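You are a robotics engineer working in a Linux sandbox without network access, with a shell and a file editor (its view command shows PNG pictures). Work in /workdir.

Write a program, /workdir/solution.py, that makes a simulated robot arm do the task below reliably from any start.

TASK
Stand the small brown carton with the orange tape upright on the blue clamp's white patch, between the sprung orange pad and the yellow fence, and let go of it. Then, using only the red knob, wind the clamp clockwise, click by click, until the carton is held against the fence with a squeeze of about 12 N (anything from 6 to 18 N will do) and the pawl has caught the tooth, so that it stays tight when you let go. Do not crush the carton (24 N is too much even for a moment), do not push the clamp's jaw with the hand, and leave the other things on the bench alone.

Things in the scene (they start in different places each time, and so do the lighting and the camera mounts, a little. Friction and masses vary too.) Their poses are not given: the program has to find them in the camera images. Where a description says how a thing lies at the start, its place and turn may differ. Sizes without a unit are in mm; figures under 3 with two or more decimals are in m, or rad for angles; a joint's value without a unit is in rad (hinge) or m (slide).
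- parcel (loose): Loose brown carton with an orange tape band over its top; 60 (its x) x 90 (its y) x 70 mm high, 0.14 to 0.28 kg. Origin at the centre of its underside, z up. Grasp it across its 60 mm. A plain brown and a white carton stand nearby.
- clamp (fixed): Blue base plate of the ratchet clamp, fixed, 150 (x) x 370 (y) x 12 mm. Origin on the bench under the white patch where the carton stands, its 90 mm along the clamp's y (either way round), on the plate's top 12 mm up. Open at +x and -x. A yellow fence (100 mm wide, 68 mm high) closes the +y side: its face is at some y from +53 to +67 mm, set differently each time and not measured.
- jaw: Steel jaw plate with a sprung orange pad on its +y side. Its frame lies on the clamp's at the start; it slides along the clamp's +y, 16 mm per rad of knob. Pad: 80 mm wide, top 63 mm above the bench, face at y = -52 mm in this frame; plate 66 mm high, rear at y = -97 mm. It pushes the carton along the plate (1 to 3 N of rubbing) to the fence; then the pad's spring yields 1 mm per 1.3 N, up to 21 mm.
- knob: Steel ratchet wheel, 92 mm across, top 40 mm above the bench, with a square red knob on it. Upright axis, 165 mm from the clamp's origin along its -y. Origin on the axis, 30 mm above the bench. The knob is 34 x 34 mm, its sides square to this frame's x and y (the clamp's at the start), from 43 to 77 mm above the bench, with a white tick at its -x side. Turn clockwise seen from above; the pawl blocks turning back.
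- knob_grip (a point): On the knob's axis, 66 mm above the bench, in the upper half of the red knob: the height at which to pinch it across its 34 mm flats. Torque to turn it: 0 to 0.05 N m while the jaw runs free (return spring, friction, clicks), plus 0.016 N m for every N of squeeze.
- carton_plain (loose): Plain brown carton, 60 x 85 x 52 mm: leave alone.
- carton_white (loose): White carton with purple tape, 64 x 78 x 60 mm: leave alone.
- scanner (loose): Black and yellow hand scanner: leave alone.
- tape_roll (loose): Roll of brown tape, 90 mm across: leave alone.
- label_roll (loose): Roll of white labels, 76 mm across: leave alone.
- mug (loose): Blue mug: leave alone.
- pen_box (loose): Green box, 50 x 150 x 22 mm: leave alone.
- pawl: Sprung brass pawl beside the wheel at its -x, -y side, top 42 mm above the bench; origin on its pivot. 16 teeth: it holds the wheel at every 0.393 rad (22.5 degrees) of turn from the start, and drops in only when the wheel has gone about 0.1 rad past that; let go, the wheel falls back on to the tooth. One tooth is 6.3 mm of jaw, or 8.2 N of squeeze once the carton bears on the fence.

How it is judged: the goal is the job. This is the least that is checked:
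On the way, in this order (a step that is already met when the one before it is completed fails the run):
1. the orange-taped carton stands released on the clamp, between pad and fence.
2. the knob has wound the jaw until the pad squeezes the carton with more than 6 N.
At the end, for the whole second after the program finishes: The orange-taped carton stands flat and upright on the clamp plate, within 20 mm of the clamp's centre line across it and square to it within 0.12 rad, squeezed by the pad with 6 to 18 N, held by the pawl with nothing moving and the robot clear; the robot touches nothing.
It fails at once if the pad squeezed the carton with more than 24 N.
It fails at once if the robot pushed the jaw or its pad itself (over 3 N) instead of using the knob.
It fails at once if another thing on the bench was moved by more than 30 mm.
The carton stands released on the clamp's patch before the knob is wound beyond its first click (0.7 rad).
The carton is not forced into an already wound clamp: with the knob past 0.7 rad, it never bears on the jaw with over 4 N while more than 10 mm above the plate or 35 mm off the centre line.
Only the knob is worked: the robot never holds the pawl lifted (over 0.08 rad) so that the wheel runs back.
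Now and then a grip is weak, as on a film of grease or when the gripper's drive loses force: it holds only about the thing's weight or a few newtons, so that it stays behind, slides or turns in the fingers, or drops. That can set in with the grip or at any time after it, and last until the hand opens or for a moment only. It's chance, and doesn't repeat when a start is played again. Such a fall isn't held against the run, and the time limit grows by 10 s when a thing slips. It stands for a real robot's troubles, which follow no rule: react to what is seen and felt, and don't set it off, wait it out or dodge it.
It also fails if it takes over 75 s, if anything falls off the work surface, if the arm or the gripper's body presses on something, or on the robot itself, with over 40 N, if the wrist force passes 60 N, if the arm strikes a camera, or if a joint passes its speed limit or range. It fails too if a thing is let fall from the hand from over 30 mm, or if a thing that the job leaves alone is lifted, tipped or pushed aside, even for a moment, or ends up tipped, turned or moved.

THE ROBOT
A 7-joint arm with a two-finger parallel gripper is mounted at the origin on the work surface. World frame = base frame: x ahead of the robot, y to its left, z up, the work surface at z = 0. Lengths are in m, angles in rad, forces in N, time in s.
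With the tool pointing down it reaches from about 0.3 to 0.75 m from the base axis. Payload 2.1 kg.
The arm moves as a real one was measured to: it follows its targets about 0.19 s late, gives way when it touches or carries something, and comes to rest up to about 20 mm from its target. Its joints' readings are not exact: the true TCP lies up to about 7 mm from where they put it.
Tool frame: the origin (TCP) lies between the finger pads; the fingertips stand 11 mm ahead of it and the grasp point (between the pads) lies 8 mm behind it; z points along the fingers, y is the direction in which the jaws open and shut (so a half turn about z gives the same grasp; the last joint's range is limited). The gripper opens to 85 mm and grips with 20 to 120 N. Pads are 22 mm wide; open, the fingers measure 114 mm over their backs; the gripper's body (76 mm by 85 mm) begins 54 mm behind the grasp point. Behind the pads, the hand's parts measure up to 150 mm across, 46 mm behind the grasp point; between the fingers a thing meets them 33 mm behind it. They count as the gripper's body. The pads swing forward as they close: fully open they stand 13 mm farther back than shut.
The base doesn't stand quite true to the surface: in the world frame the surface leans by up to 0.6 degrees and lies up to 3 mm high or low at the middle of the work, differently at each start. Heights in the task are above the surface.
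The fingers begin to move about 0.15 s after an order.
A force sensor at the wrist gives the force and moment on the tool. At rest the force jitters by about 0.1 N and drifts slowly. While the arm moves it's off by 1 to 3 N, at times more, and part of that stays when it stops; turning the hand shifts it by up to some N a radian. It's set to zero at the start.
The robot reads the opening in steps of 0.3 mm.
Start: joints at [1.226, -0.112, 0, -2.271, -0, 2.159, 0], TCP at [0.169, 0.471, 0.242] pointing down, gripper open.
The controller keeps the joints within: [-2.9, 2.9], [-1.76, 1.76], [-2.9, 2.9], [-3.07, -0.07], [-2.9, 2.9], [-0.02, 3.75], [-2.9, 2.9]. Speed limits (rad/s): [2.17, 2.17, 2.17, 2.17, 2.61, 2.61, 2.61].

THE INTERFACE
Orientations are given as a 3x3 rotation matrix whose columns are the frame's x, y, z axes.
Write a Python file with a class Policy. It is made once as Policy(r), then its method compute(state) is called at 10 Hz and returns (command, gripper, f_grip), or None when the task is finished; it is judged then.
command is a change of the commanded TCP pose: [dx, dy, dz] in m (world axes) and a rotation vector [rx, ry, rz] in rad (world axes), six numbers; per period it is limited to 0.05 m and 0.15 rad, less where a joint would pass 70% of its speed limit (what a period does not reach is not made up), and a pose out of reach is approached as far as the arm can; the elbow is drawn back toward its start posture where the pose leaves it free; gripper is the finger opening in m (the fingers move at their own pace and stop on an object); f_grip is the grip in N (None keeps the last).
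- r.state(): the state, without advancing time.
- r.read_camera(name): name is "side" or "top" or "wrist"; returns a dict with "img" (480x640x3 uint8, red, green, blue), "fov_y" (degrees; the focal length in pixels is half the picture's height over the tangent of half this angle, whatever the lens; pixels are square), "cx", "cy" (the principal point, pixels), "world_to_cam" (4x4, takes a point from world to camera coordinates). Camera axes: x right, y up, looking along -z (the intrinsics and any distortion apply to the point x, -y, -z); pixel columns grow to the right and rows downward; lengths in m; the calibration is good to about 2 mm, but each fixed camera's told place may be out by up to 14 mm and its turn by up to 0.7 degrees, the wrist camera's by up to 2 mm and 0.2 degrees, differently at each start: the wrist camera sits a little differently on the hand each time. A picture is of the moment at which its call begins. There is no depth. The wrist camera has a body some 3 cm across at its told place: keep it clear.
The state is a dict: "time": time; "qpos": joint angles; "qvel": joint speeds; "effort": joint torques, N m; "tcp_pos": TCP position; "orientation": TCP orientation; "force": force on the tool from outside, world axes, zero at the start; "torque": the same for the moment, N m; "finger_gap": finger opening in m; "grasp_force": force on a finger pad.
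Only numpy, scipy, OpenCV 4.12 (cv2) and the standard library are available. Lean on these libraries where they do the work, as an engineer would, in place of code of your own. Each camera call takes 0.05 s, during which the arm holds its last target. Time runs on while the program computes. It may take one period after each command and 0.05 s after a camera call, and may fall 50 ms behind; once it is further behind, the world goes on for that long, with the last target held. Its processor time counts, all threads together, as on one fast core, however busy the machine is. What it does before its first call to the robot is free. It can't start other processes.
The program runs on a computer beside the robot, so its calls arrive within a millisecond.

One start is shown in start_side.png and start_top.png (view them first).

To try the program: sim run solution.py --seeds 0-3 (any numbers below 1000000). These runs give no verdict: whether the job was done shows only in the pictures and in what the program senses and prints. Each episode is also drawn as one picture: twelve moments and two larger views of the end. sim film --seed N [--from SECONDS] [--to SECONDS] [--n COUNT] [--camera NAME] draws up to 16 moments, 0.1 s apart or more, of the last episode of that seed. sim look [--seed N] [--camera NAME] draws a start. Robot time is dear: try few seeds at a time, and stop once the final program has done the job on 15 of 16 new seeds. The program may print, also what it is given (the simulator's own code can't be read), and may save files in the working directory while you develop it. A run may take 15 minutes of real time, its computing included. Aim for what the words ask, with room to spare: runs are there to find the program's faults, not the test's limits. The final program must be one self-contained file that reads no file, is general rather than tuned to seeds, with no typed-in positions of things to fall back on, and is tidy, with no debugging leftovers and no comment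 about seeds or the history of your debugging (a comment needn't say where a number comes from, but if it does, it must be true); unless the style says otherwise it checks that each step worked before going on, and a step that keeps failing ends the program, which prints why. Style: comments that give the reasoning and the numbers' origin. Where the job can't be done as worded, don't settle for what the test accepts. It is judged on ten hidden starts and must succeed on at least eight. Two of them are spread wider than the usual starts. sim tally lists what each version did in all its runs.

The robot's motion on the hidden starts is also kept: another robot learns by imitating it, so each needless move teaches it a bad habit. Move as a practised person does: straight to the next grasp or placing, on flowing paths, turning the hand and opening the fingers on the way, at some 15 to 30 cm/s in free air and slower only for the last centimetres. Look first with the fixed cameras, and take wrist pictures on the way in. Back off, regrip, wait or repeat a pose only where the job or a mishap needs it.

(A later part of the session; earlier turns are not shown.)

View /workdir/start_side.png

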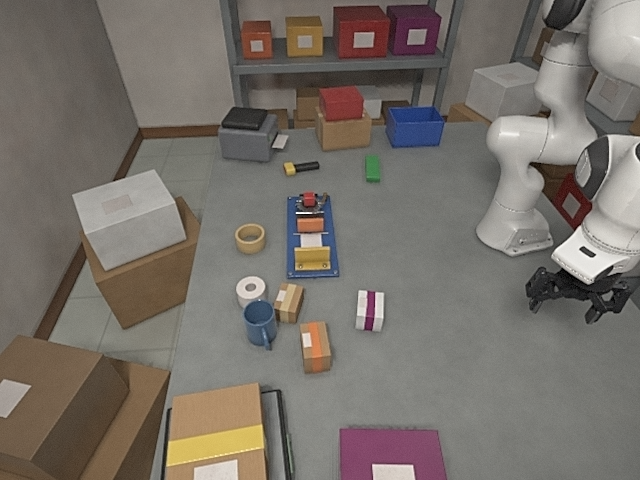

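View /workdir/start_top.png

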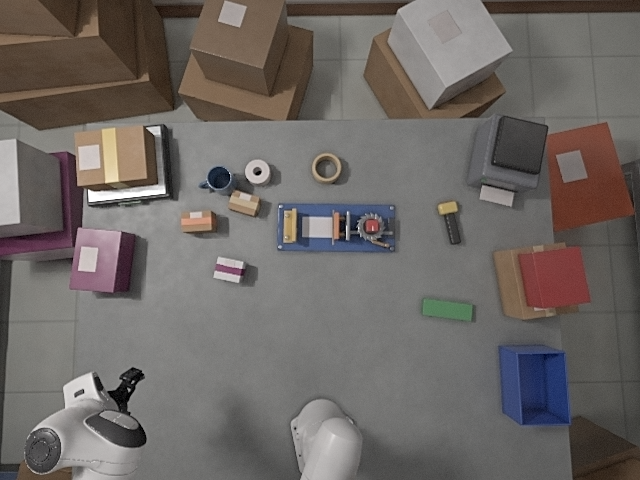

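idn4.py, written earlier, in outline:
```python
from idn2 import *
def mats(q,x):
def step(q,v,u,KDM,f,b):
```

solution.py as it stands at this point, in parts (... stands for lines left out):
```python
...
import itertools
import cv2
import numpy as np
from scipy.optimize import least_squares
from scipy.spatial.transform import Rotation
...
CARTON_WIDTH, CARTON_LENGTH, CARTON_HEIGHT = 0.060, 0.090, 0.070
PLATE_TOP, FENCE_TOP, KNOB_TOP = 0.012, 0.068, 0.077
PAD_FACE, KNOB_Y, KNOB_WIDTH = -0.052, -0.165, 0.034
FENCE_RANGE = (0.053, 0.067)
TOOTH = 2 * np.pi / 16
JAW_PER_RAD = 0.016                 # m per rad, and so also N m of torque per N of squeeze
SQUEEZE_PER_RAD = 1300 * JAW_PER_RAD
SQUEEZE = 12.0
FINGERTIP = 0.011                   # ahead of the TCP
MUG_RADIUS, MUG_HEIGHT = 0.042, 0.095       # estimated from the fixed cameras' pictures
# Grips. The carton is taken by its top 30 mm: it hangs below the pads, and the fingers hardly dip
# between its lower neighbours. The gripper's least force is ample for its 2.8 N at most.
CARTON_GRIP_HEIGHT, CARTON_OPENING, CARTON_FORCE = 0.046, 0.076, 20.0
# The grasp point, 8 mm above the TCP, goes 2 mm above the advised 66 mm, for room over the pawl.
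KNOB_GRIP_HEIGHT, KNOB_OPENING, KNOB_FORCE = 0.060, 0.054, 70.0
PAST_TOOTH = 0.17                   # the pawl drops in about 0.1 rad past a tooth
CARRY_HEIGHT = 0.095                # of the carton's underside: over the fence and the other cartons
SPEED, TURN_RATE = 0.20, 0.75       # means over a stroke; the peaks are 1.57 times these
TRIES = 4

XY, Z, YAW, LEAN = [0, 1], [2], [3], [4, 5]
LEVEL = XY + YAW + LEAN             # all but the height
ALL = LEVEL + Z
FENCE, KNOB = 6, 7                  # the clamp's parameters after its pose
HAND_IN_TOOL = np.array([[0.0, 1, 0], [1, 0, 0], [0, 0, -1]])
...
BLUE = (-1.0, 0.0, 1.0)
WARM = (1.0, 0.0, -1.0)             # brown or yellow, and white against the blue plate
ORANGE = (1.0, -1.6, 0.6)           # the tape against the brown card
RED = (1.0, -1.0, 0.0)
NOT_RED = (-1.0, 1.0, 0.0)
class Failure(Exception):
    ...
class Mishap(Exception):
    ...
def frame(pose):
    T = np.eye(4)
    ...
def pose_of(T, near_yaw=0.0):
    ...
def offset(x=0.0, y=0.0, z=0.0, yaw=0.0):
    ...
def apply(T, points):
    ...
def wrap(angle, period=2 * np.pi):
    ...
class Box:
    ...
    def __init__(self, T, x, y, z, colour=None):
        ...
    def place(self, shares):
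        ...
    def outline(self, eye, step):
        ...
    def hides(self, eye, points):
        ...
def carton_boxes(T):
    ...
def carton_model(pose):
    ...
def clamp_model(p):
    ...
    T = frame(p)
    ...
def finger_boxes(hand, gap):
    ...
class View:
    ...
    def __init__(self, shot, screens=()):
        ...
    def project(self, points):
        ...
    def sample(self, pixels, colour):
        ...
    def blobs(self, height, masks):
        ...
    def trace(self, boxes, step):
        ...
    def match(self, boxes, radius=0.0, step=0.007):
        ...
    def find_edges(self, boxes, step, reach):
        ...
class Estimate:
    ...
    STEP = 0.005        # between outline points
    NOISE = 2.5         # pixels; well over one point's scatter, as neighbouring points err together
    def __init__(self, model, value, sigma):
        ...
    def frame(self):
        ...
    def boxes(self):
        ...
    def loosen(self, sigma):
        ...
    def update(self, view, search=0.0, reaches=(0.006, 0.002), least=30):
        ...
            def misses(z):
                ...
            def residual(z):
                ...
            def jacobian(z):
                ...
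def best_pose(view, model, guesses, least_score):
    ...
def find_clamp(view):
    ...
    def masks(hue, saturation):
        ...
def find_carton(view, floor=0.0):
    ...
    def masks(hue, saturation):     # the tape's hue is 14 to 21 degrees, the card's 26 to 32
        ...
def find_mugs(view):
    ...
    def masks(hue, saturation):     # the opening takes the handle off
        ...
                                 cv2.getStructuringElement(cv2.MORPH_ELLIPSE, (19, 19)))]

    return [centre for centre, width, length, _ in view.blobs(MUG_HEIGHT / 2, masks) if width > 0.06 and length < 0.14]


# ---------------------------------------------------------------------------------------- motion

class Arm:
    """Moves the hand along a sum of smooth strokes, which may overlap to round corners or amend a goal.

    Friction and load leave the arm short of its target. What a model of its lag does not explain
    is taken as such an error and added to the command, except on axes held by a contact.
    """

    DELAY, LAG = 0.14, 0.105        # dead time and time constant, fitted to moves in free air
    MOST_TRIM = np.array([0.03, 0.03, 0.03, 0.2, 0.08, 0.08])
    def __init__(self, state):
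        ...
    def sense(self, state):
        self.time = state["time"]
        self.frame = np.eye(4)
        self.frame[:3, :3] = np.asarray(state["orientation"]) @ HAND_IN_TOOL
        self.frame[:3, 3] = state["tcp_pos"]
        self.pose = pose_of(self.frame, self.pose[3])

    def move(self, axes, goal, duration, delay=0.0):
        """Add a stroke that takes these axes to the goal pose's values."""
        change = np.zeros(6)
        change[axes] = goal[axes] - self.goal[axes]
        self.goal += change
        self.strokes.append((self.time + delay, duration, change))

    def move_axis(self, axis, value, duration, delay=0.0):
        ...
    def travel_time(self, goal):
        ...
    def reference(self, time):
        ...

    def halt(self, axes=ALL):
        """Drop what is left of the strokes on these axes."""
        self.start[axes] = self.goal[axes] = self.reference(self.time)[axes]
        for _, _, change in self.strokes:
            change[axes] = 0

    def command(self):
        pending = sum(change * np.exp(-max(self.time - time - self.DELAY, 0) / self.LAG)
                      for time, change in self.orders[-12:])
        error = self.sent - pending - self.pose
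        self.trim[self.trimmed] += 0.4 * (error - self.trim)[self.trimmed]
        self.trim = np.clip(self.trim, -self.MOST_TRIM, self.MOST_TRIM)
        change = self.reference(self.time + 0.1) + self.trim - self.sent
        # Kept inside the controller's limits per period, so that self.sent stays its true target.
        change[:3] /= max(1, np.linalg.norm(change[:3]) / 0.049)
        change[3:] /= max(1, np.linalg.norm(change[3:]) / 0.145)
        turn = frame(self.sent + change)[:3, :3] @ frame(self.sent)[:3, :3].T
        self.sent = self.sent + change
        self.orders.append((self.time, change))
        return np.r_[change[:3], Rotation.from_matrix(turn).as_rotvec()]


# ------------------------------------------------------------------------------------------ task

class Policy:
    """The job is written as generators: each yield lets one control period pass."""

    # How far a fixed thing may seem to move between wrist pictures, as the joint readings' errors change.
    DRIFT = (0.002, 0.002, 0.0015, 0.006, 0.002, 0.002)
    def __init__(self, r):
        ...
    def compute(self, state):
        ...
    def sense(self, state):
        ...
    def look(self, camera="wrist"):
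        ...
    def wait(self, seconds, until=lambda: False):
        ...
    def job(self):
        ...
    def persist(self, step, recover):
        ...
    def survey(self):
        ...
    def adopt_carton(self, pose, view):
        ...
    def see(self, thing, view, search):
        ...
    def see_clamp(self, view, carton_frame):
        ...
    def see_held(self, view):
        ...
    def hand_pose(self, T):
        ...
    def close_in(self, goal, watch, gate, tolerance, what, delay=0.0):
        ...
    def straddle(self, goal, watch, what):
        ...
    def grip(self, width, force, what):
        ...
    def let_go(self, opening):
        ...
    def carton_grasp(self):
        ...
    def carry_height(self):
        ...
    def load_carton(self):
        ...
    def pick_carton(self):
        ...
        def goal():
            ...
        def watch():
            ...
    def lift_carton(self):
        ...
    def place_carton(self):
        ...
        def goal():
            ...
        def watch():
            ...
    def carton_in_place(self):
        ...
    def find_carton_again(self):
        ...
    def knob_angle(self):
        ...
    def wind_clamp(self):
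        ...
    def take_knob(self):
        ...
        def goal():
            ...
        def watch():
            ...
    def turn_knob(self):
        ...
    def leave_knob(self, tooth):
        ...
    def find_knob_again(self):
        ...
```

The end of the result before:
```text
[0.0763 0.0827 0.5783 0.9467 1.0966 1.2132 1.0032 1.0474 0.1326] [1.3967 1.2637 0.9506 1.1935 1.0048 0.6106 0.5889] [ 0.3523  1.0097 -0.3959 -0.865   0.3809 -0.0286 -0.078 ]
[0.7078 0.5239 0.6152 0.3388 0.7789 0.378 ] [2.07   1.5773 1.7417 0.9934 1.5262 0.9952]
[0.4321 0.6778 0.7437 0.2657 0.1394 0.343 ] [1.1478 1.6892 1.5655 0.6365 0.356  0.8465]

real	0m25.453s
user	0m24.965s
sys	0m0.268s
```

```bash
cd /workdir; python3 - <<'E'
s=open('solution.py').read()
a=s.index("class Arm:"); b=s.index("# ------------------------------------------------------------------------------------------ task")
s=s[:a]+'''def jacobian_at(joints, along_tool):
    """The arm's Jacobian for a point on the last joint's axis (Franka Panda link sizes, which match the told TCP)."""
    links = zip((0, 0, 0, 0.0825, -0.0825, 0, 0.088), (0.333, 0, 0.316, 0, 0.384, 0, 0), (0, -1, 1, 1, -1, 1, 1))
    T, frames = np.eye(4), []
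    for (a, d, twist), angle in zip(links, joints):
        c = 1 - abs(twist)
        T = T @ np.array([[1, 0, 0, a], [0, c, -twist, 0], [0, twist, c, 0], [0, 0, 0, 1]]) @ offset(z=d, yaw=angle)
        frames.append(T)
    axes, origins = np.array(frames)[:, :3, 2], np.array(frames)[:, :3, 3]
    J = np.c_[np.cross(axes, origins[-1] + along_tool * axes[-1] - origins), axes].T
    return J[[0, 1, 2, 5, 4, 3]]        # in a pose's order, which holds for a nearly upright hand


class Arm:
    """Moves the hand along a sum of smooth strokes, which may overlap to round corners or amend a goal.

    Joint friction leaves the arm up to a centimetre short, in a direction that changes with the move.
    That is predicted and added to the command. What then remains beyond the arm's lag (load, model
    error) is measured and added too, as a trim, except on axes held by a contact.
    """

    # Fitted to recorded moves in free air.
    DELAY, LAG = 0.14, 0.105                                        # dead time and time constant
    FRICTION = np.array([1.4, 1.25, 0.95, 1.2, 1.0, 0.6, 0.6])      # N m
    JOINT_STIFFNESS = np.diag([40.0, 30, 50, 25, 35, 25, 10])
    WRIST_STIFFNESS = np.diag([435.0, 435, 435, 14, 14, 14])        # acts 0.133 m along the tool
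    ELBOW_RETURN = 0.7                                              # per second
    MOST_TRIM = np.array([0.03, 0.03, 0.03, 0.2, 0.08, 0.08])
    FF, DELTA, GAIN, VS, AHEAD = 0.9, 0.005, 0.4, 0.08, 0.1

    def __init__(self, state):
        self.pose = np.zeros(6)
        self.sense(state)
        self.start, self.goal, self.sent = self.pose.copy(), self.pose.copy(), self.pose.copy()
        self.strokes = []           # (start time, duration, change)
        self.orders = []            # (time, change sent apart from the allowance for friction)
        self.sliding = np.zeros(7)  # the way each joint last moved, -1 to 1
        self.allowance = np.zeros(6)
        self.trim = np.zeros(6)
        self.trimmed = ALL

    def sense(self, state):
        self.time, self.joints = state["time"], state["qpos"]
        self.frame = np.eye(4)
        self.frame[:3, :3] = np.asarray(state["orientation"]) @ HAND_IN_TOOL
        self.frame[:3, 3] = state["tcp_pos"]
        self.pose = pose_of(self.frame, self.pose[3])

'''+s[s.index("    def move(self, axes"):s.index("    def command(self)")]+'''    def friction_allowance(self, step):
        """The offset of the command that overcomes friction while the hand makes this step."""
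        J, wrist = jacobian_at(self.joints, 0.2694), jacobian_at(self.joints, 0.133)
        inverse = np.linalg.pinv(J)
        elbow = (np.eye(7) - inverse @ J)[:, 2] * -self.joints[2] * self.ELBOW_RETURN * 0.1
        self.sliding = np.clip(self.sliding + (inverse @ step + elbow) / self.DELTA, -1, 1)
        stiffness = self.JOINT_STIFFNESS + wrist.T @ self.WRIST_STIFFNESS @ wrist
        return J @ np.linalg.solve(stiffness, self.FF * self.FRICTION * self.sliding)

    def command(self):
        aim = self.reference(self.time + 0.1)
        step = self.reference(self.time + self.AHEAD+.1) - self.reference(self.time+self.AHEAD)
        pending = sum(change * np.exp(-max(self.time - time - self.DELAY, 0) / self.LAG)
                      for time, change in self.orders[-12:])
        error = self.sent - self.allowance - pending - self.pose
        # At speed the error is mostly the lag model's, which must not be carried into the stop.
        speed = np.linalg.norm(self.reference(self.time)[:3] - self.reference(self.time - 0.3)[:3]) / 0.3
        self.trim[self.trimmed] += self.GAIN / (1 + (speed / self.VS) ** 2) * (error - self.trim)[self.trimmed]
        self.trim = np.clip(self.trim, -self.MOST_TRIM, self.MOST_TRIM)
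        before = self.allowance.copy()
        self.allowance[self.trimmed] = self.friction_allowance(step)[self.trimmed]
        change = aim + self.allowance + self.trim - self.sent
        # Kept inside the controller's limits per period, so that self.sent stays its true target.
        change[:3] /= max(1, np.linalg.norm(change[:3]) / 0.049)
        change[3:] /= max(1, np.linalg.norm(change[3:]) / 0.145)
        turn = frame(self.sent + change)[:3, :3] @ frame(self.sent)[:3, :3].T
        self.sent = self.sent + change
        self.orders.append((self.time, change - (self.allowance - before)))
        return np.r_[change[:3], Rotation.from_matrix(turn).as_rotvec()]


'''+s[b:]
s=s.replace("SPEED, TURN_RATE = 0.20, 0.75","SPEED, TURN_RATE = 0.19, 0.65")
open('solution.py','w').write(s)
E
cat > sur.py <<'E'
import os; os.environ['OPENBLAS_NUM_THREADS']='1'
from idn4 import mats,step,jac,fk,E,DT,Ro,np
import solution as S
X=np.load('arm.npy')
class Sim:
    def __init__(s,rng):
        s.q=np.array([1.226,-.112,0,-2.271,0,2.159,0]);s.v=s.q*0;s.u=s.q.copy();s.C=fk(s.q)[-1]@E;s.t=0;s.h=[(-9,s.u,s.u)]
        s.f=abs(X[9:16])*rng.uniform(.75,1.25)*rng.uniform(.85,1.15,7);s.b=rng.normal(size=7)*[.3,.7,.3,.6,.3,.1,.05];s.load=0
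    def state(s):
        T=fk(s.q)[-1]@E
        return dict(time=s.t,qpos=s.q,tcp_pos=T[:3,3],orientation=T[:3,:3],finger_gap=.08,grasp_force=0,force=np.zeros(3),torque=np.zeros(3))
    def adv(s,n):
        m=mats(s.q,X);b=s.b-jac(s.q,E)[1][2]*s.load
        for i in range(n):
            for t,a,c in s.h[::-1]:
                if s.t>=t: u=a+(c-a)*min(1,(s.t-t)/.05);break
            s.q,s.v=step(s.q,s.v,u,m,s.f,b);s.t+=DT
    def cmd(s,c):
        s.C[:3,3]+=c[:3];s.C[:3,:3]=Ro.from_rotvec(c[3:]).as_matrix()@s.C[:3,:3];q=s.u
        for i in range(3):
            T,J=jac(q,E);Ji=np.linalg.pinv(J);q=q+Ji@np.r_[s.C[:3,3]-T[:3,3],Ro.from_matrix(s.C[:3,:3]@T[:3,:3].T).as_rotvec()]
            if i==0: q=q-X[1]*(np.eye(7)-Ji@J)[:,2]*q[2]
        s.h.append((s.t+X[0],s.u,q));s.u=q;s.adv(5)
def trial(a):
    seed,par=a
    for k,v in par.items(): setattr(S.Arm,k,v)
    rng=np.random.default_rng(seed);w=Sim(rng);p=S.Policy(w);arm=p.arm;out=[];tag=[None]
    A=np.array([rng.uniform(.35,.6),rng.uniform(.18,.38),.046,rng.uniform(-1.4,1.4),0,0]);B=np.array([rng.uniform(.43,.63),rng.uniform(-.1,.08),.058,rng.uniform(-.3,.3),0,0])
    Kn=S.pose_of(S.frame(B)@S.offset(y=-.165,z=.002))
    def job():
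        for g,gate,tol,err,dl in((A,.04,(.004,.008,.06),.015,0),(B,.064,(.006,.004,.04),.004,.05),(Kn,.031,(.005,.006,.06),.003,0)):
            e=np.r_[rng.normal(size=2)*err,0,0,0,0];near=[0]
            def watch():
                d=np.linalg.norm(arm.pose[:2]-g[:2])
                if d<.13 or g is not A: w.adv(2+int(rng.random()<.5));p.sense(w.state())
                if d<.13: near[0]=1
                return near[0]
            goal=lambda:g+e*(1-near[0])
            t0=arm.time+arm.travel_time(g)
            yield from p.close_in(goal,watch,gate,tol,'',dl)
            t1=arm.time;tag[0]=g;out.append([t1-t0,0,0,0])
            yield from p.straddle(goal,watch,'')
            yield from p.wait(.3);tag[0]=None;out[-1][3]=(arm.pose[2]-g[2])*1000
            if g is A: w.load=2;arm.move_axis(S.Z,.14,.75);yield from p.wait(.45)
            if g is B: w.load=0;arm.move_axis(S.Z,.10,.5);yield from p.wait(.15)
    p.steps=job()
    try:
      while True:
        o=p.compute(w.state())
        if o is None: break
        if tag[0] is not None:
            m=S.pose_of(np.linalg.inv(S.frame(tag[0]))@arm.frame)
            if m[2]<.04: out[-1][1:3]=np.maximum(out[-1][1:3],abs(m[:2])*1000)
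        w.cmd(o[0])
    except S.Mishap: return np.full((3,4),9.)
    return np.array(out)
if __name__=='__main__':
    from multiprocessing import Pool
    import sys
    np.set_printoptions(precision=1,suppress=True,linewidth=200)
    base=dict(FF=.9,DELTA=.005,GAIN=.4,VS=.08,AHEAD=.1,DELAY=.14,LAG=.105)
    for v in eval(sys.argv[1]):
        with Pool(4) as P: r=np.array(P.map(trial,[(i,{**base,**v}) for i in range(32)]))
        print(v,'\n  mean',abs(r).mean(0).ravel(),' max',abs(r).max(0).ravel())
E
time python3 sur.py "[dict(FF=0,VS=9),dict(FF=0),{},dict(VS=9),dict(VS=.15),dict(FF=.7),dict(DELTA=.002),dict(DELTA=.012),dict(AHEAD=0),dict(GAIN=.7),dict(DELAY=.1),dict(DELAY=.08,LAG=.14)]"
```

```text
{'FF': 0, 'VS': 9} 
  mean [0.3 2.6 3.2 2.5 0.4 3.2 1.9 3.4 0.3 4.  4.6 2.1]  max [0.8 4.5 5.9 4.4 0.9 6.9 3.4 5.4 0.6 9.2 6.2 3.7]
{'FF': 0} 
  mean [0.4 1.5 1.3 1.3 0.3 3.5 1.9 1.7 0.3 3.5 4.7 0.8]  max [0.8 4.2 3.8 3.  0.8 6.6 4.3 3.2 0.6 6.3 6.3 2.4]
{} 
  mean [0.3 2.3 2.2 1.1 0.3 2.2 3.5 2.3 0.2 2.8 4.3 1.5]  max [0.9 4.9 5.6 2.2 0.9 5.  5.6 3.5 0.5 6.  6.5 2.8]
{'VS': 9} 
  mean [0.4 2.  3.1 2.  0.7 2.5 2.2 3.9 0.2 3.5 6.  2.6]  max [0.9 3.6 5.6 4.  0.9 7.2 4.3 6.6 0.3 6.4 8.8 3.5]
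{'VS': 0.15} 
  mean [0.3 2.4 2.7 1.4 0.5 2.3 2.8 3.  0.2 2.7 4.9 2.1]  max [0.8 5.  4.5 3.4 0.9 4.4 5.2 5.4 0.3 5.8 7.1 3.3]
{'FF': 0.7} 
  mean [0.3 2.2 2.1 1.  0.3 2.3 3.2 2.2 0.2 2.6 4.4 1.3]  max [0.9 4.7 5.5 2.9 0.9 5.4 5.  3.4 0.5 4.9 6.1 2.7]
{'DELTA': 0.002} 
  mean [0.4 2.4 2.6 0.8 0.4 2.5 2.9 1.8 0.2 2.8 4.3 0.9]  max [1.  5.2 5.6 1.8 0.9 5.5 5.1 2.9 0.6 4.6 6.2 2.3]
{'DELTA': 0.012} 
  mean [0.3 2.3 2.3 1.4 0.3 2.2 4.  2.9 0.2 3.5 4.3 2.1]  max [0.9 5.2 5.6 2.4 0.7 4.  7.9 4.1 0.5 7.7 6.5 3.3]
{'AHEAD': 0} 
  mean [0.2 2.3 2.2 1.3 0.3 2.2 3.9 2.6 0.2 3.4 4.2 1.9]  max [0.9 5.1 5.8 2.4 0.9 3.5 6.7 3.6 0.4 7.7 6.8 3.2]
{'GAIN': 0.7} 
  mean [0.3 2.2 2.3 1.3 0.4 2.2 2.8 2.3 0.2 2.8 5.  2. ]  max [0.8 4.6 3.9 2.6 0.7 4.4 5.  4.1 0.4 5.5 7.4 3.4]
{'DELAY': 0.1} 
  mean [0.3 1.9 2.  3.7 0.2 2.3 2.7 4.9 0.2 2.9 4.  3.5]  max [0.8 4.8 5.6 4.8 0.6 4.9 5.  6.5 0.4 5.8 5.8 4.5]
{'DELAY': 0.08, 'LAG': 0.14} 
  mean [0.3 1.9 2.  2.9 0.2 2.2 3.8 4.2 0.2 2.9 4.6 2.9]  max [0.8 4.8 5.6 3.9 0.6 4.2 6.7 5.7 0.4 6.  7.  4.2]

real	0m59.066s
user	3m25.053s
sys	0m2.439s
```

```bash
cd /workdir; cat > tr.py <<'E'
from sur import *
np.set_printoptions(precision=1,suppress=True,linewidth=200)
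oc=S.Arm.command
def c(s):
    r=oc(s);f=lambda v:' '.join('%6.1f'%(1000*x) for x in v)
    print('%.2f'%s.time,f((s.pose-s.goal)[:3]),'|',f((s.pose-s.reference(s.time-.195))[:3]),'|',f(s.trim[:3]),'|',f(s.allowance[:3]),s.sliding);return r
S.Arm.command=c
print(trial((3,{})))
E
python3 tr.py
```

```text
0.00 -443.3  225.5  156.4 |    0.0    0.0    0.0 |    0.0    0.0    0.0 |    3.4   -3.5    0.3 [-0.9 -0.4 -1.  -0.4 -0.2  0.1 -1. ]
0.10 -443.3  225.3  155.3 |   -0.0   -0.1   -1.1 |    0.0    0.1    0.4 |    3.4   -6.7    1.0 [-1.  -1.  -1.  -1.  -0.4  0.1 -1. ]
0.20 -442.6  224.8  154.0 |    0.7   -0.6   -2.4 |   -0.0    0.1    1.2 |    4.5   -6.8    0.9 [-1.  -1.  -1.  -1.  -0.9  0.3 -1. ]
0.30 -439.8  223.6  153.6 |    1.8   -1.0   -2.8 |   -0.1    0.1    1.7 |    4.9   -6.7    0.8 [-1.  -1.  -1.  -1.  -1.   0.4 -1. ]
0.40 -434.0  221.3  153.4 |    2.7   -0.8   -3.0 |   -0.2    0.1    2.0 |    4.9   -6.5    0.7 [-1.  -1.  -1.  -1.  -1.   0.5 -1. ]
0.50 -424.7  217.5  153.3 |    3.9   -0.5   -3.1 |   -0.4    0.0    2.3 |    4.9   -6.2    0.6 [-1.  -1.  -1.  -1.  -1.   0.7 -1. ]
0.60 -412.4  212.2  153.3 |    5.3   -0.2   -3.1 |   -0.6   -0.0    2.5 |    4.8   -6.0    0.5 [-1.  -1.  -1.  -1.  -1.   0.9 -1. ]
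0.70 -397.3  205.3  153.2 |    6.5   -0.1   -3.2 |   -0.9   -0.1    2.7 |    4.7   -5.9    0.4 [-1. -1. -1. -1. -1.  1. -1.]
0.80 -379.8  196.7  153.2 |    7.5   -0.4   -3.2 |   -1.1   -0.1    2.8 |    4.9   -5.2    0.4 [-1.  -0.9 -1.  -0.8 -1.   1.  -1. ]
0.90 -360.4  186.4  153.3 |    8.1   -1.1   -3.1 |   -1.4   -0.1    2.9 |    7.4   -1.0   -0.4 [-1.   0.  -1.   0.2 -1.   1.  -1. ]
1.00 -339.6  174.4  153.5 |    8.0   -2.4   -2.9 |   -1.6   -0.1    3.0 |   10.2    2.5   -1.7 [-1.  1. -1.  1. -1.  1. -1.]
1.10 -317.8  161.3  154.1 |    7.1   -4.0   -2.3 |   -1.7    0.0    3.1 |   10.3    2.0   -1.7 [-1.  1. -1.  1. -1.  1. -1.]
1.20 -294.0  148.8  154.8 |    6.7   -4.1   -1.6 |   -1.9    0.1    3.1 |    9.5    2.2   -1.7 [-1.   1.  -1.   1.  -0.5  1.  -1. ]
1.30 -268.0  136.5  154.7 |    7.3   -3.5   -1.6 |   -2.0    0.2    3.2 |    7.5    3.7   -1.8 [-1.   1.  -1.   1.   0.6  1.  -1. ]
1.40 -241.2  123.0  153.0 |    8.0   -3.8   -1.5 |   -2.2    0.3    3.2 |    7.0    4.1   -1.9 [-1.  1. -1.  1.  1.  1. -1.]
1.50 -215.2  108.9  149.4 |    7.5   -4.3   -1.3 |   -2.4    0.4    3.2 |    7.2    3.7   -2.0 [-1.  1. -1.  1.  1.  1. -1.]
1.60 -190.4   95.4  143.9 |    5.7   -4.4   -1.2 |   -2.5    0.5    3.2 |    7.5    3.4   -2.0 [-1.  1. -1.  1.  1.  1. -1.]
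1.70 -165.6   82.0  136.6 |    4.3   -4.4   -1.1 |   -2.6    0.6    3.2 |    7.7    3.0   -2.1 [-1.  1. -1.  1.  1.  1. -1.]
1.80 -141.0   69.0  127.6 |    3.5   -4.5   -1.2 |   -2.7    0.7    3.2 |    7.9    2.7   -2.2 [-1.  1. -1.  1.  1.  1. -1.]
1.96  -80.4   57.4  110.3 |    2.7   -4.8   -1.6 |   -2.8    0.9    3.2 |    7.4    3.5   -2.5 [-1.  1.  0.  1.  1.  1. -1.]
2.10  -54.1   43.4   95.1 |   -1.0   -3.5   -0.2 |   -3.1    1.2    3.4 |    4.7    3.4   -3.5 [-1.   1.   1.   0.3  1.   1.  -1. ]
2.24  -30.9   31.5   78.4 |   -2.8   -1.9    0.6 |   -3.3    1.5    3.6 |    0.8    1.5   -4.9 [-1.  1.  1. -1.  1.  1. -1.]
2.40  -12.4   18.3   56.0 |   -1.9   -0.9   -1.9 |   -3.5    1.7    4.0 |    0.7    1.5   -4.8 [-1.  1.  1. -1.  1.  1. -1.]
2.54   -5.7    8.4   37.9 |   -2.5   -0.6   -3.6 |   -3.6    2.2    5.0 |    0.6    1.1   -4.7 [-1.   1.   1.  -1.   0.9  1.  -0.9]
2.70   -1.9    2.0   61.9 |   -1.6    0.4   -3.3 |   -3.5    2.4    6.0 |    0.5    1.2   -4.6 [-1.  1.  1. -1.  1.  1. -1.]
2.84   -0.9    0.7   51.6 |   -0.9    0.7   -2.1 |   -3.4    2.4    7.1 |    0.4    1.3   -4.6 [-1.  1.  1. -1.  1.  1. -1.]
3.00   -0.8    2.0   41.3 |   -0.8    2.0   -1.2 |   -3.3    2.1    7.4 |    0.3    1.3   -4.6 [-1.  1.  1. -1.  1.  1. -1.]
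3.16   -1.0    2.7   29.9 |   -1.0    2.7    1.6 |   -3.1    1.6    7.5 |    0.3    0.6   -4.4 [-1.   1.   1.  -1.   0.6  1.  -0.8]
3.26   -1.1    2.5   21.7 |   -1.1    2.5    2.1 |   -3.0    1.3    7.5 |    0.6   -0.5   -4.3 [-1.   1.   1.  -1.  -0.1  1.  -0.3]
3.36   -1.1    1.9   13.5 |   -1.1    1.9    2.2 |   -2.8    1.0    7.5 |    0.6   -1.7   -3.9 [-1.   0.9  1.  -1.  -0.8  1.   0.1]
3.46   -1.2    1.0    5.6 |   -1.2    1.0    1.2 |   -2.5    0.9    7.8 |    0.5   -1.9   -3.5 [-1.   0.8  1.  -1.  -1.   1.   0.6]
3.56   -1.4   -0.0    0.5 |   -1.4   -0.0   -0.1 |   -2.1    1.0    8.5 |    0.2   -1.8   -3.2 [-1.   0.7  1.  -1.  -1.   1.   1. ]
3.66   -1.5   -0.5   -1.2 |   -1.5   -0.5   -1.2 |   -1.7    1.2    9.0 |    0.0   -1.8   -2.9 [-1.   0.6  1.  -1.  -1.   1.   1. ]
3.76   -1.3   -0.6   -1.3 |   -1.3   -0.6   -1.3 |   -1.5    1.4    9.3 |   -0.2   -1.9   -2.6 [-1.   0.6  1.  -1.  -1.   1.   1. ]
3.86   -1.0   -0.5  -95.1 |   -1.0   -0.5   -1.1 |   -1.3    1.5    9.5 |   -6.7   -3.5    3.6 [-1. -1.  1. -1. -1. -1.  1.]
3.96   -1.1   -0.5  -95.4 |   -1.1   -0.5   -1.4 |   -1.0    1.6    9.8 |   -6.5   -4.0    3.7 [-0.9 -1.   0.6 -1.  -1.  -1.   1. ]
4.06   -1.7   -0.4  -94.6 |   -1.7   -0.4   -0.6 |   -0.7    1.6   10.3 |   -6.3   -4.6    3.8 [-0.7 -1.   0.1 -1.  -1.  -1.   1. ]
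4.16   -2.7   -0.7  -89.7 |   -2.7   -0.7   -0.2 |   -0.4    1.7   10.8 |   -6.2   -5.1    3.8 [-0.6 -1.  -0.3 -1.  -1.  -1.   1. ]
4.26   -2.9   -1.1  -78.6 |   -2.9   -1.1   -0.9 |   -0.2    1.8   11.1 |   -6.0   -5.5    3.7 [-0.8 -1.  -0.3 -1.  -1.  -1.   1. ]
4.36   18.5  279.2  -43.4 |   -2.4   -1.4   -0.9 |   -0.1    1.8   11.3 |   -5.6   -6.6    3.6 [-1.  -1.  -0.8 -1.  -1.  -1.   1. ]
4.52   19.3  279.0  -10.9 |   -1.7   -1.6    0.8 |    0.0    2.0   11.1 |   -2.0   -5.1    2.0 [-1.  -1.  -1.  -1.  -0.6  1.   1. ]
4.66   20.4  277.3   10.5 |   -0.5   -2.3    0.9 |    0.1    2.3   10.0 |   -2.4   -3.9    1.7 [-1.  -1.  -1.  -1.  -0.1  1.   1. ]
4.82   25.2  267.1   20.8 |    5.2    0.8    2.8 |   -0.4    2.2    9.6 |   -2.9   -2.5    1.6 [-1.  -1.  -1.  -1.   0.6  1.   1. ]
4.96   25.1  247.0   20.1 |    6.9    4.4    2.1 |   -0.6    2.3    9.5 |   -3.2   -1.5    1.6 [-1. -1. -1. -1.  1.  1.  1.]
5.10   23.5  214.0   17.6 |    7.8    3.9   -0.4 |   -0.9    2.4    9.5 |   -3.2   -1.4    1.6 [-1. -1. -1. -1.  1.  1.  1.]
5.26   20.2  166.7   16.5 |    7.8    1.0   -1.5 |   -1.1    2.5    9.6 |   -3.3   -1.1    1.6 [-1. -1. -1. -1.  1.  1.  1.]
5.40   15.5  126.0   16.9 |    6.2    1.8   -1.1 |   -1.2    2.9    9.6 |   -3.3   -0.9    1.6 [-1. -1. -1. -1.  1.  1.  1.]
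5.54    9.4   88.3   17.4 |    4.3    0.7   -0.6 |   -1.3    3.2    9.6 |   -3.0   -0.7    1.1 [-1.  -0.8 -1.  -1.   1.   1.   1. ]
5.68    4.7   51.3   17.5 |    2.2   -1.1   -0.4 |   -1.4    3.8    9.6 |   -0.8    1.0   -2.3 [-1.   0.2  0.3 -1.   1.   1.   1. ]
5.82    1.3   23.5   15.9 |    0.7   -1.3   -0.2 |   -1.4    4.6    9.7 |    1.1    1.2   -4.9 [-1.   1.   1.  -1.   0.8  1.   1. ]
5.98   -0.7    5.7   12.4 |   -0.7    1.4    0.7 |   -1.1    5.4    9.6 |    0.9    0.3   -4.8 [-1.   1.   1.  -1.   0.4  1.   1. ]
6.12   -0.8    0.9   71.8 |   -0.8    0.9    0.6 |   -0.9    5.7    9.9 |    1.1    1.3   -5.0 [-1.   1.   1.  -1.   1.   1.   0.6]
6.26   -0.2    2.0   66.6 |   -0.2    2.0   -0.4 |   -0.9    5.1   10.3 |    1.0    0.9   -5.0 [-1.   1.   1.  -1.   1.   1.  -0.2]
6.42    0.6    4.2   60.1 |    0.6    4.2   -1.4 |   -1.1    4.3   10.5 |    0.9    0.6   -4.9 [-1.  1.  1. -1.  1.  1. -1.]
6.56    0.7    4.4   51.0 |    0.7    4.4    1.4 |   -1.1    3.8   10.7 |    0.8    0.5   -4.9 [-1.  1.  1. -1.  1.  1. -1.]
6.72    0.1    3.6   33.1 |    0.1    3.6    3.0 |   -1.1    3.4   10.6 |    0.5   -0.2   -4.7 [-1.   1.   1.  -1.   0.5  1.  -0.7]
6.82   -0.7    2.9   20.5 |   -0.7    2.9    2.8 |   -1.0    3.1   10.7 |   -0.1   -1.3   -4.1 [-1.   0.9  1.  -1.  -0.2  1.  -0.2]
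6.92   -1.3    2.0    9.8 |   -1.3    2.0    2.1 |   -0.7    2.7   11.1 |   -0.6   -2.3   -3.6 [-1.   0.8  1.  -1.  -1.   1.   0.3]
7.02   -1.8    1.1    1.7 |   -1.8    1.1    0.3 |   -0.2    2.6   12.0 |   -0.8   -2.0   -3.2 [-1.   0.7  1.  -1.  -1.   1.   0.9]
7.12   -2.3    0.5   -1.9 |   -2.3    0.5   -1.9 |    0.4    2.5   13.0 |   -1.0   -1.8   -2.8 [-1.   0.6  1.  -1.  -1.   1.   1. ]
7.22   -2.2    0.3   -2.2 |   -2.2    0.3   -2.2 |    0.9    2.5   13.5 |   -1.2   -1.7   -2.5 [-1.   0.5  1.  -1.  -1.   1.   1. ]
7.32   -1.7    0.3  -43.9 |   -1.7    0.3   -1.9 |    1.2    2.4   13.9 |   -7.3   -0.1    3.8 [-1. -1.  1. -1. -1. -1.  1.]
7.42   -0.8    0.3  -42.9 |   -0.8    0.3   -0.9 |    1.2    2.4   13.9 |   -7.4   -0.5    3.8 [-1.  -1.   0.8 -1.  -1.  -1.   1. ]
7.52   45.1  159.0  -30.6 |   -0.2    0.7    2.4 |    1.2    2.2   13.6 |   -7.7   -3.5    4.0 [-1.  -1.  -0.4 -1.  -1.  -1.  -1. ]
7.66   44.3  158.9  -19.3 |   -1.0    0.6    5.5 |    1.3    2.1   13.1 |   -6.4   -5.0    3.5 [-1.  -1.  -1.  -1.  -1.  -0.2 -1. ]
7.82   43.4  150.2   -1.0 |   -0.3   -2.5    3.8 |    1.2    2.2   12.7 |   -4.3   -4.8    2.5 [-1.  -1.  -1.  -1.  -0.7  1.  -1. ]
7.96   42.2  129.8   12.4 |    5.2    0.7    4.7 |    1.1    2.4   12.4 |   -4.3   -3.8    2.3 [-1.  -1.  -1.  -1.  -0.2  1.  -1. ]
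8.12   36.2   86.7   17.0 |    7.9    0.1    8.0 |    0.9    2.5   12.1 |   -4.5   -3.3    2.3 [-1.  -1.  -1.  -1.  -0.2  1.  -1. ]
8.26   22.7   46.6   15.9 |    5.7   -0.8    7.0 |    0.9    3.0   11.9 |   -3.9   -1.8    1.4 [-1.  -0.8  0.4 -1.  -0.6  1.  -0.9]
8.42    8.2    9.8   14.3 |    1.7   -2.9    6.9 |    0.9    4.4   11.0 |   -3.1   -1.7   -0.1 [-1.  -0.3  1.  -1.  -1.   1.  -0.6]
8.56    1.0   -3.6   43.7 |    0.3   -3.7    7.6 |    1.6    7.0    9.0 |   -0.7   -2.6   -4.5 [-1.   1.   1.  -1.  -0.7  1.  -0.8]
8.72   -0.5   -2.6   40.4 |   -0.5   -2.6    7.1 |    1.8    7.5    7.2 |   -0.2   -1.6   -4.6 [-1.   1.   1.  -1.  -0.1  1.  -1. ]
8.88    0.9    1.5   32.3 |    0.9    1.5    4.0 |    1.5    7.0    6.8 |   -0.1   -1.2   -4.6 [-1.   1.   1.  -1.   0.1  1.  -1. ]
8.98    1.9    3.6   24.8 |    1.9    3.6    3.0 |    1.1    6.2    6.6 |   -0.4   -1.7   -4.5 [-1.   1.   1.  -1.  -0.3  1.  -0.7]
9.08    2.3    4.6   16.3 |    2.3    4.6    2.3 |    0.7    5.4    6.5 |   -1.1   -2.4   -4.1 [-1.   0.9  1.  -1.  -0.9  1.  -0.3]
9.18    1.8    4.0    7.3 |    1.8    4.0    0.7 |    0.4    4.6    6.8 |   -1.2   -2.2   -3.8 [-1.   0.8  1.  -1.  -1.   1.   0.1]
9.28    0.7    2.7    0.7 |    0.7    2.7   -0.8 |    0.4    4.1    7.7 |   -1.3   -1.8   -3.5 [-1.   0.8  1.  -1.  -1.   1.   0.6]
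9.38   -0.2    1.5   -2.3 |   -0.2    1.5   -2.3 |    0.6    4.0    8.7 |   -1.3   -1.5   -3.2 [-1.   0.7  1.  -1.  -1.   1.   1. ]
9.48   -0.5    0.7   -2.6 |   -0.5    0.7   -2.6 |    0.7    4.0    9.3 |   -1.4   -1.4   -3.0 [-1.   0.6  1.  -1.  -1.   1.   1. ]
[[ 0.2  1.6  2.8 -1.1]
 [ 0.3  2.3  3.4 -1.9]
 [ 0.2  0.8  5.  -2.5]]
```

```bash
cd /workdir; python3 - <<'E'
s=open('solution.py').read()
s=s.replace('''        self.sliding = np.clip(self.sliding + (inverse @ step + elbow) / self.DELTA, -1, 1)
''','''        turn = inverse @ step + elbow
        self.sliding = np.clip(self.sliding + turn / self.DELTA, -1, 1)
        damping = self.JOINT_DAMPING + wrist.T @ self.WRIST_DAMPING @ wrist
''').replace("self.FF * self.FRICTION * self.sliding)","self.FF * self.FRICTION * self.sliding + damping @ turn / 0.1) - self.T0 * step / 0.1")
s=s.replace("    ELBOW_RETURN =","    JOINT_DAMPING = np.diag([4.4, 6.6, 5.5, 5.5, 3.3, 2.2, 1.1])\n    WRIST_DAMPING = np.diag([45.0, 45, 45, 2, 2, 2])\n    T0=.12\n    ELBOW_RETURN =")
open('solution.py','w').write(s)
s=open('sur.py').read()
s=s.replace("LAG=.105)","LAG=.105,T0=.12)").replace("if m[2]<.04:","if m[2]<(.035 if len(out)!=2 else .056):")
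open('sur.py','w').write(s)
E
time python3 sur.py "[{},dict(T0=.14),dict(T0=.10),dict(AHEAD=0),dict(AHEAD=0.05),dict(VS=.04),dict(VS=.04,GAIN=.7),dict(VS=.15),dict(FF=1),dict(DELTA=.002),dict(DELAY=.12,LAG=.12),dict(DELAY=.1,LAG=.12)]"
```

```text
{} 
  mean [0.3 1.7 1.7 0.9 0.3 1.9 3.3 2.2 0.2 2.4 3.8 1.3]  max [0.9 3.7 3.9 1.7 0.9 4.  5.2 2.9 0.2 6.2 5.8 2.2]
{'T0': 0.14} 
  mean [0.2 1.6 1.5 2.1 0.2 1.8 3.1 3.3 0.2 2.5 3.5 2.1]  max [0.8 2.9 3.2 2.9 0.6 4.  5.5 5.  0.3 5.7 5.5 3. ]
{'T0': 0.1} 
  mean [0.3 2.1 2.1 0.4 0.4 2.1 3.2 1.2 0.2 2.5 4.2 0.7]  max [0.9 4.5 4.2 1.7 0.9 4.6 5.6 2.1 0.3 6.5 6.1 1.8]
{'AHEAD': 0} 
  mean [0.2 1.8 1.9 1.2 0.3 1.7 3.5 2.6 0.2 2.9 3.4 1.8]  max [0.9 3.6 3.5 1.9 0.7 4.1 5.4 3.4 0.3 6.8 5.4 2.8]
{'AHEAD': 0.05} 
  mean [0.2 1.9 1.9 1.  0.3 1.7 3.4 2.4 0.2 2.6 3.6 1.6]  max [0.9 3.4 4.6 1.9 0.7 4.  5.2 3.1 0.3 5.8 5.5 2.5]
{'VS': 0.04} 
  mean [0.3 1.9 1.7 1.2 0.3 1.8 3.  2.3 0.2 2.5 3.3 0.3]  max [1.  4.5 5.2 4.1 0.9 4.4 5.8 3.1 0.3 6.3 5.3 1.1]
{'VS': 0.04, 'GAIN': 0.7} 
  mean [0.3 1.8 1.5 1.  0.3 2.  3.3 2.  0.2 2.5 4.1 1.1]  max [0.9 3.7 4.6 2.4 0.7 5.1 5.4 2.7 0.5 6.  6.3 2.3]
{'VS': 0.15} 
  mean [0.2 1.9 2.2 0.9 0.3 1.9 3.4 2.3 0.2 2.4 4.2 1.9]  max [0.8 3.9 3.7 2.4 0.9 3.4 5.6 3.4 0.2 6.7 6.3 2.9]
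{'FF': 1} 
  mean [0.3 1.8 1.8 0.9 0.3 2.1 3.5 2.2 0.2 2.8 3.7 1.3]  max [0.9 3.9 3.7 1.7 0.9 4.1 5.4 3.  0.3 6.3 6.2 2.2]
{'DELTA': 0.002} 
  mean [0.3 1.9 1.8 0.6 0.3 2.  3.2 1.6 0.2 2.6 3.9 0.7]  max [1.  3.8 3.9 2.1 0.9 4.  4.9 2.5 0.5 6.7 5.7 1.9]
{'DELAY': 0.12, 'LAG': 0.12} 
  mean [0.2 1.7 1.6 1.3 0.2 1.8 3.6 2.7 0.2 2.5 3.9 1.7]  max [0.8 3.5 3.8 2.1 0.5 4.1 6.2 3.6 0.4 6.2 6.1 2.7]
{'DELAY': 0.1, 'LAG': 0.12} 
  mean [0.2 1.6 1.5 2.5 0.2 1.8 2.7 4.  0.2 2.7 3.4 2.6]  max [0.8 3.5 3.8 3.2 0.6 4.2 5.  5.4 0.5 6.  5.6 3.4]

real	1m4.359s
user	3m52.579s
sys	0m1.032s
```

```bash
cd /workdir; sed -i "s/f(s.allowance\[:3\]),s.sliding/f(s.allowance[:3]),'|',f(s.pose[4:]),f(s.trim[4:]),s.sliding/; s/trial((3,/trial((5,/" tr.py; python3 tr.py | sed -n '36,80p'
```

```text
3.94   -1.0   -0.2  -91.2 |   -1.0   -0.2   -1.7 |    2.6    3.1    6.2 |   -7.8   -6.2    4.6 |   -1.2    0.6    7.8   18.2 [-0.4 -1.  -0.7 -1.  -1.  -1.   1. ]
4.04   -1.2    0.4  -81.2 |   -1.2    0.4   -3.5 |    2.7    3.1    6.7 |   -7.0   -6.5    4.3 |    1.5    5.0    7.7   17.7 [-0.5 -1.  -0.9 -1.  -1.  -1.   1. ]
4.14   -5.9  349.7  -46.8 |   -1.8    0.9   -4.2 |    2.8    3.0    7.1 |   -7.0   -6.9    4.3 |    4.0    8.1    7.4   17.2 [-1.  -1.  -0.8 -1.  -1.  -1.   0.2]
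4.30   -6.9  349.2  -14.5 |   -2.8    0.5   -2.8 |    3.0    3.0    7.2 |   -4.9   -5.9    3.4 |    4.9    9.9    7.0   16.5 [-1.  -1.  -0.8 -1.  -1.   0.6 -1. ]
4.46   -6.3  346.8    9.6 |   -2.2   -0.5   -2.1 |    3.4    2.9    6.5 |   -5.5   -5.5    3.3 |   -0.3   14.6    7.1   14.0 [-1. -1. -1. -1. -1.  1. -1.]
4.60   -1.8  340.2   19.0 |    2.2    3.1    1.0 |    3.1    2.9    6.1 |   -6.5   -5.1    3.4 |  -11.4   15.8    8.4   12.5 [-1. -1. -1. -1. -1.  1. -1.]
4.76    0.9  319.0   19.0 |    4.6    4.9    1.0 |    2.8    2.7    6.0 |   -7.1   -4.3    3.5 |   -8.0   10.4    8.8   12.0 [-1. -1. -1. -1. -1.  1. -1.]
4.92    0.3  287.5   16.8 |    3.6    6.9   -1.2 |    2.7    2.6    6.1 |   -6.9   -3.6    3.4 |    4.2    6.6    8.6   11.8 [-1. -1. -1. -1. -1.  1. -1.]
5.06   -0.8  253.5   16.5 |    2.1    8.8   -1.5 |    2.6    2.7    6.1 |   -6.3   -3.1    3.1 |   12.2    6.1    8.3   11.7 [-1. -1. -1. -1. -1.  1. -1.]
5.22   -0.5  205.4   17.0 |    1.9    6.4   -1.0 |    2.6    2.7    6.1 |   -5.3   -2.7    2.7 |   13.4    5.7    7.9   11.5 [-1. -1. -1. -1. -1.  1. -1.]
5.36   -0.8  163.9   17.3 |    1.1    6.6   -0.7 |    2.5    2.9    6.2 |   -4.5   -2.8    2.3 |   12.9    5.0    7.6   11.4 [-1. -1. -1. -1. -1.  1. -1.]
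5.52   -0.6  115.9   17.3 |    0.7    4.9   -0.7 |    2.5    3.0    6.2 |   -3.6   -3.2    1.6 |   12.3    2.7    7.2   11.3 [-1.  -0.9 -1.  -1.  -0.9  1.  -1. ]
5.68   -0.8   72.9   17.5 |    0.1    4.7   -0.5 |    2.5    3.2    6.2 |   -0.9   -3.2   -2.1 |   11.3    0.1    6.7   11.3 [-1.   0.2 -0.3 -1.  -0.7  1.  -1. ]
5.82   -2.2   43.1   17.8 |   -1.6    4.9   -0.1 |    2.6    3.7    6.2 |    0.6   -2.6   -4.7 |   10.0   -1.4    6.0   11.4 [-1.   1.   1.  -1.  -0.6  1.  -1. ]
5.96   -4.3   20.3   17.0 |   -3.9    4.3    1.0 |    3.1    4.1    6.1 |    0.3   -3.2   -4.6 |    9.9   -2.1    4.7   11.7 [-1.   1.   1.  -1.  -0.8  1.  -0.9]
6.10   -5.4    6.5   13.0 |   -5.3    3.2    0.7 |    4.5    4.3    6.1 |    0.1   -3.5   -4.6 |   10.2   -4.5    2.2   12.9 [-1.   1.   1.  -1.  -1.   1.  -0.7]
6.26   -4.9    1.5   70.7 |   -4.9    1.5   -0.2 |    5.8    4.3    6.5 |    0.4   -2.8   -4.7 |    9.9   -8.6   -0.5   15.5 [-1.   1.   1.  -1.  -0.5  1.  -1. ]
6.42   -3.7    1.8   65.5 |   -3.7    1.8   -0.9 |    6.5    3.8    6.9 |    1.2   -0.5   -5.0 |    9.1  -11.1   -2.5   18.3 [-1.   1.   1.  -1.   0.6  1.  -1. ]
6.56   -2.7    2.6   60.9 |   -2.7    2.6   -0.5 |    6.9    3.4    7.3 |    1.4    0.3   -5.1 |    8.1  -10.3   -3.7   19.8 [-1.  1.  1. -1.  1.  1. -1.]
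6.72   -0.6    4.2   49.4 |   -0.6    4.2    2.2 |    6.9    2.9    7.0 |    1.2    0.4   -5.0 |    3.4    2.8   -3.9   19.2 [-1.  1.  1. -1.  1.  1. -1.]
6.86    0.6    4.3   34.2 |    0.6    4.3    4.5 |    6.8    2.5    7.2 |    0.5   -0.1   -4.7 |    1.6    9.6   -4.0   18.0 [-1.   1.   1.  -1.   0.6  1.  -0.7]
6.96    1.3    3.8   21.5 |    1.3    3.8    4.2 |    6.6    2.0    7.0 |   -0.1   -1.0   -4.2 |    0.6   10.4   -4.1   16.5 [-1.   0.9  1.  -1.  -0.1  1.  -0.2]
7.06    1.4    3.0   10.1 |    1.4    3.0    2.9 |    6.3    1.4    7.1 |   -0.7   -1.9   -3.7 |    1.0    7.6   -4.3   15.1 [-1.   0.8  1.  -1.  -0.8  1.   0.2]
7.16    1.0    2.2    2.1 |    1.0    2.2    0.8 |    6.1    1.0    7.9 |   -0.9   -1.9   -3.4 |    2.3    4.2   -5.0   14.4 [-1.   0.7  1.  -1.  -1.   1.   0.7]
7.26    0.7    1.6   -1.4 |    0.7    1.6   -1.4 |    6.0    0.7    8.8 |   -1.0   -1.7   -3.1 |    3.3    2.5   -6.0   14.2 [-1.   0.7  1.  -1.  -1.   1.   1. ]
7.36    0.8    1.3   -1.7 |    0.8    1.3   -1.7 |    5.8    0.5    9.2 |   -1.2   -1.6   -2.8 |    2.5    2.1   -6.4   13.8 [-1.   0.6  1.  -1.  -1.   1.   1. ]
7.46    1.1    1.0  -43.5 |    1.1    1.0   -1.5 |    5.4    0.3    9.5 |   -8.4    0.9    4.4 |    1.4    1.8   -6.5   13.4 [-1. -1.  1. -1. -1. -1.  1.]
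7.56    1.7    0.7  -43.1 |    1.7    0.7   -1.1 |    5.0    0.2    9.6 |   -8.7    0.6    4.5 |   -0.7    1.5   -6.0   13.1 [-1.  -1.   0.8 -1.  -1.  -1.   1. ]
7.66   -5.0  168.7  -31.5 |    2.7    0.5    1.5 |    4.4    0.1    9.6 |   -0.1   -1.1    4.2 |   -4.6    2.2   -4.7   12.7 [-1.  -1.  -0.1  1.  -1.  -1.  -1. ]
7.82   -3.9  168.7  -18.8 |    3.8    0.5    3.8 |    4.0   -0.0    9.4 |    5.7   -1.1   -3.6 |   -7.9    6.1   -3.9   12.0 [-1.   1.  -0.9  1.  -0.1 -1.  -1. ]
7.96   -2.4  164.2   -4.2 |    5.1    1.7    0.7 |    3.7   -0.0    9.0 |    6.7    1.0   -3.7 |   -7.1    6.8   -3.4   11.5 [-1.  1. -1.  1.  1. -1. -1.]
8.10    0.8  144.0    6.8 |    7.1    5.6   -1.0 |    3.4   -0.1    8.9 |    6.7    0.2   -3.5 |   -5.6    8.6   -3.3   11.2 [-1.  1. -1.  1.  1. -1. -1.]
8.26    3.3   98.9   15.2 |    5.5    6.8    6.2 |    3.3   -0.1    8.7 |    5.2   -1.3   -2.7 |   -7.5    8.8   -3.0   11.0 [-1.   1.  -0.8  1.   1.  -1.  -1. ]
8.40    2.1   58.4   17.2 |    2.4    7.3    8.2 |    3.1    0.1    8.4 |    3.9   -1.9   -2.8 |   -7.2    6.0   -2.8   10.8 [-1.   1.   0.4  0.6  0.6 -0.1 -0.9]
8.54    1.1   21.6   16.1 |    0.1    3.9    8.1 |    3.1    0.7    7.6 |    4.7   -2.5   -3.3 |   -6.1    1.7   -2.2   10.6 [-1.   1.   1.   0.5  0.1  0.5 -0.6]
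8.68    0.6   -0.2   43.4 |    0.1   -1.3    6.5 |    3.1    2.9    6.0 |    4.3   -2.7   -3.8 |   -7.3   -3.3   -0.1   11.7 [-1.   1.   1.   0.1  0.1  1.  -0.6]
8.84    0.4   -3.0   38.0 |    0.4   -3.0    4.0 |    3.0    3.9    5.2 |    3.0   -2.0   -4.0 |   -1.7   -2.8   -0.2   12.4 [-1.   1.   1.  -0.3  0.1  1.  -0.6]
9.00    0.3    0.4   32.2 |    0.3    0.4    3.6 |    2.9    3.5    4.6 |    1.9   -1.8   -4.1 |    4.3    0.7   -1.4   12.1 [-1.   1.   1.  -0.5 -0.1  1.  -0.5]
9.10    0.8    2.0   26.6 |    0.8    2.0    4.8 |    2.8    3.1    4.0 |    1.1   -2.3   -4.1 |    5.9    0.8   -2.4   11.9 [-1.   1.   1.  -0.6 -0.6  1.  -0.1]
9.20    1.5    2.4   19.2 |    1.5    2.4    5.3 |    2.5    2.7    3.4 |    0.4   -2.6   -3.8 |    5.6   -1.4   -3.3   12.3 [-1.   0.9  1.  -0.6 -1.   1.   0.3]
9.30    1.7    2.0   10.5 |    1.7    2.0    4.0 |    2.1    2.3    2.9 |    0.3   -2.3   -3.6 |    5.7   -4.7   -4.5   13.6 [-1.   0.8  1.  -0.6 -1.   1.   0.7]
9.40    1.3    1.3    3.5 |    1.3    1.3    2.0 |    1.8    2.1    3.2 |    0.2   -2.0   -3.3 |    6.8   -7.1   -6.3   15.7 [-1.   0.8  1.  -0.6 -1.   1.   1. ]
9.50    0.8    0.7   -0.2 |    0.8    0.7   -0.2 |    1.7    2.0    3.9 |    0.0   -1.9   -3.1 |    7.6   -8.0   -8.2   17.7 [-1.   0.7  1.  -0.7 -1.   1.   1. ]
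9.60    0.5    0.1   -1.1 |    0.5    0.1   -1.1 |    1.7    2.1    4.3 |   -0.2   -1.8   -2.8 |    7.1   -8.1   -9.7   19.6 [-1.   0.6  1.  -0.7 -1.   1.   1. ]
[[ 0.1  1.2  1.4 -0.5]
```

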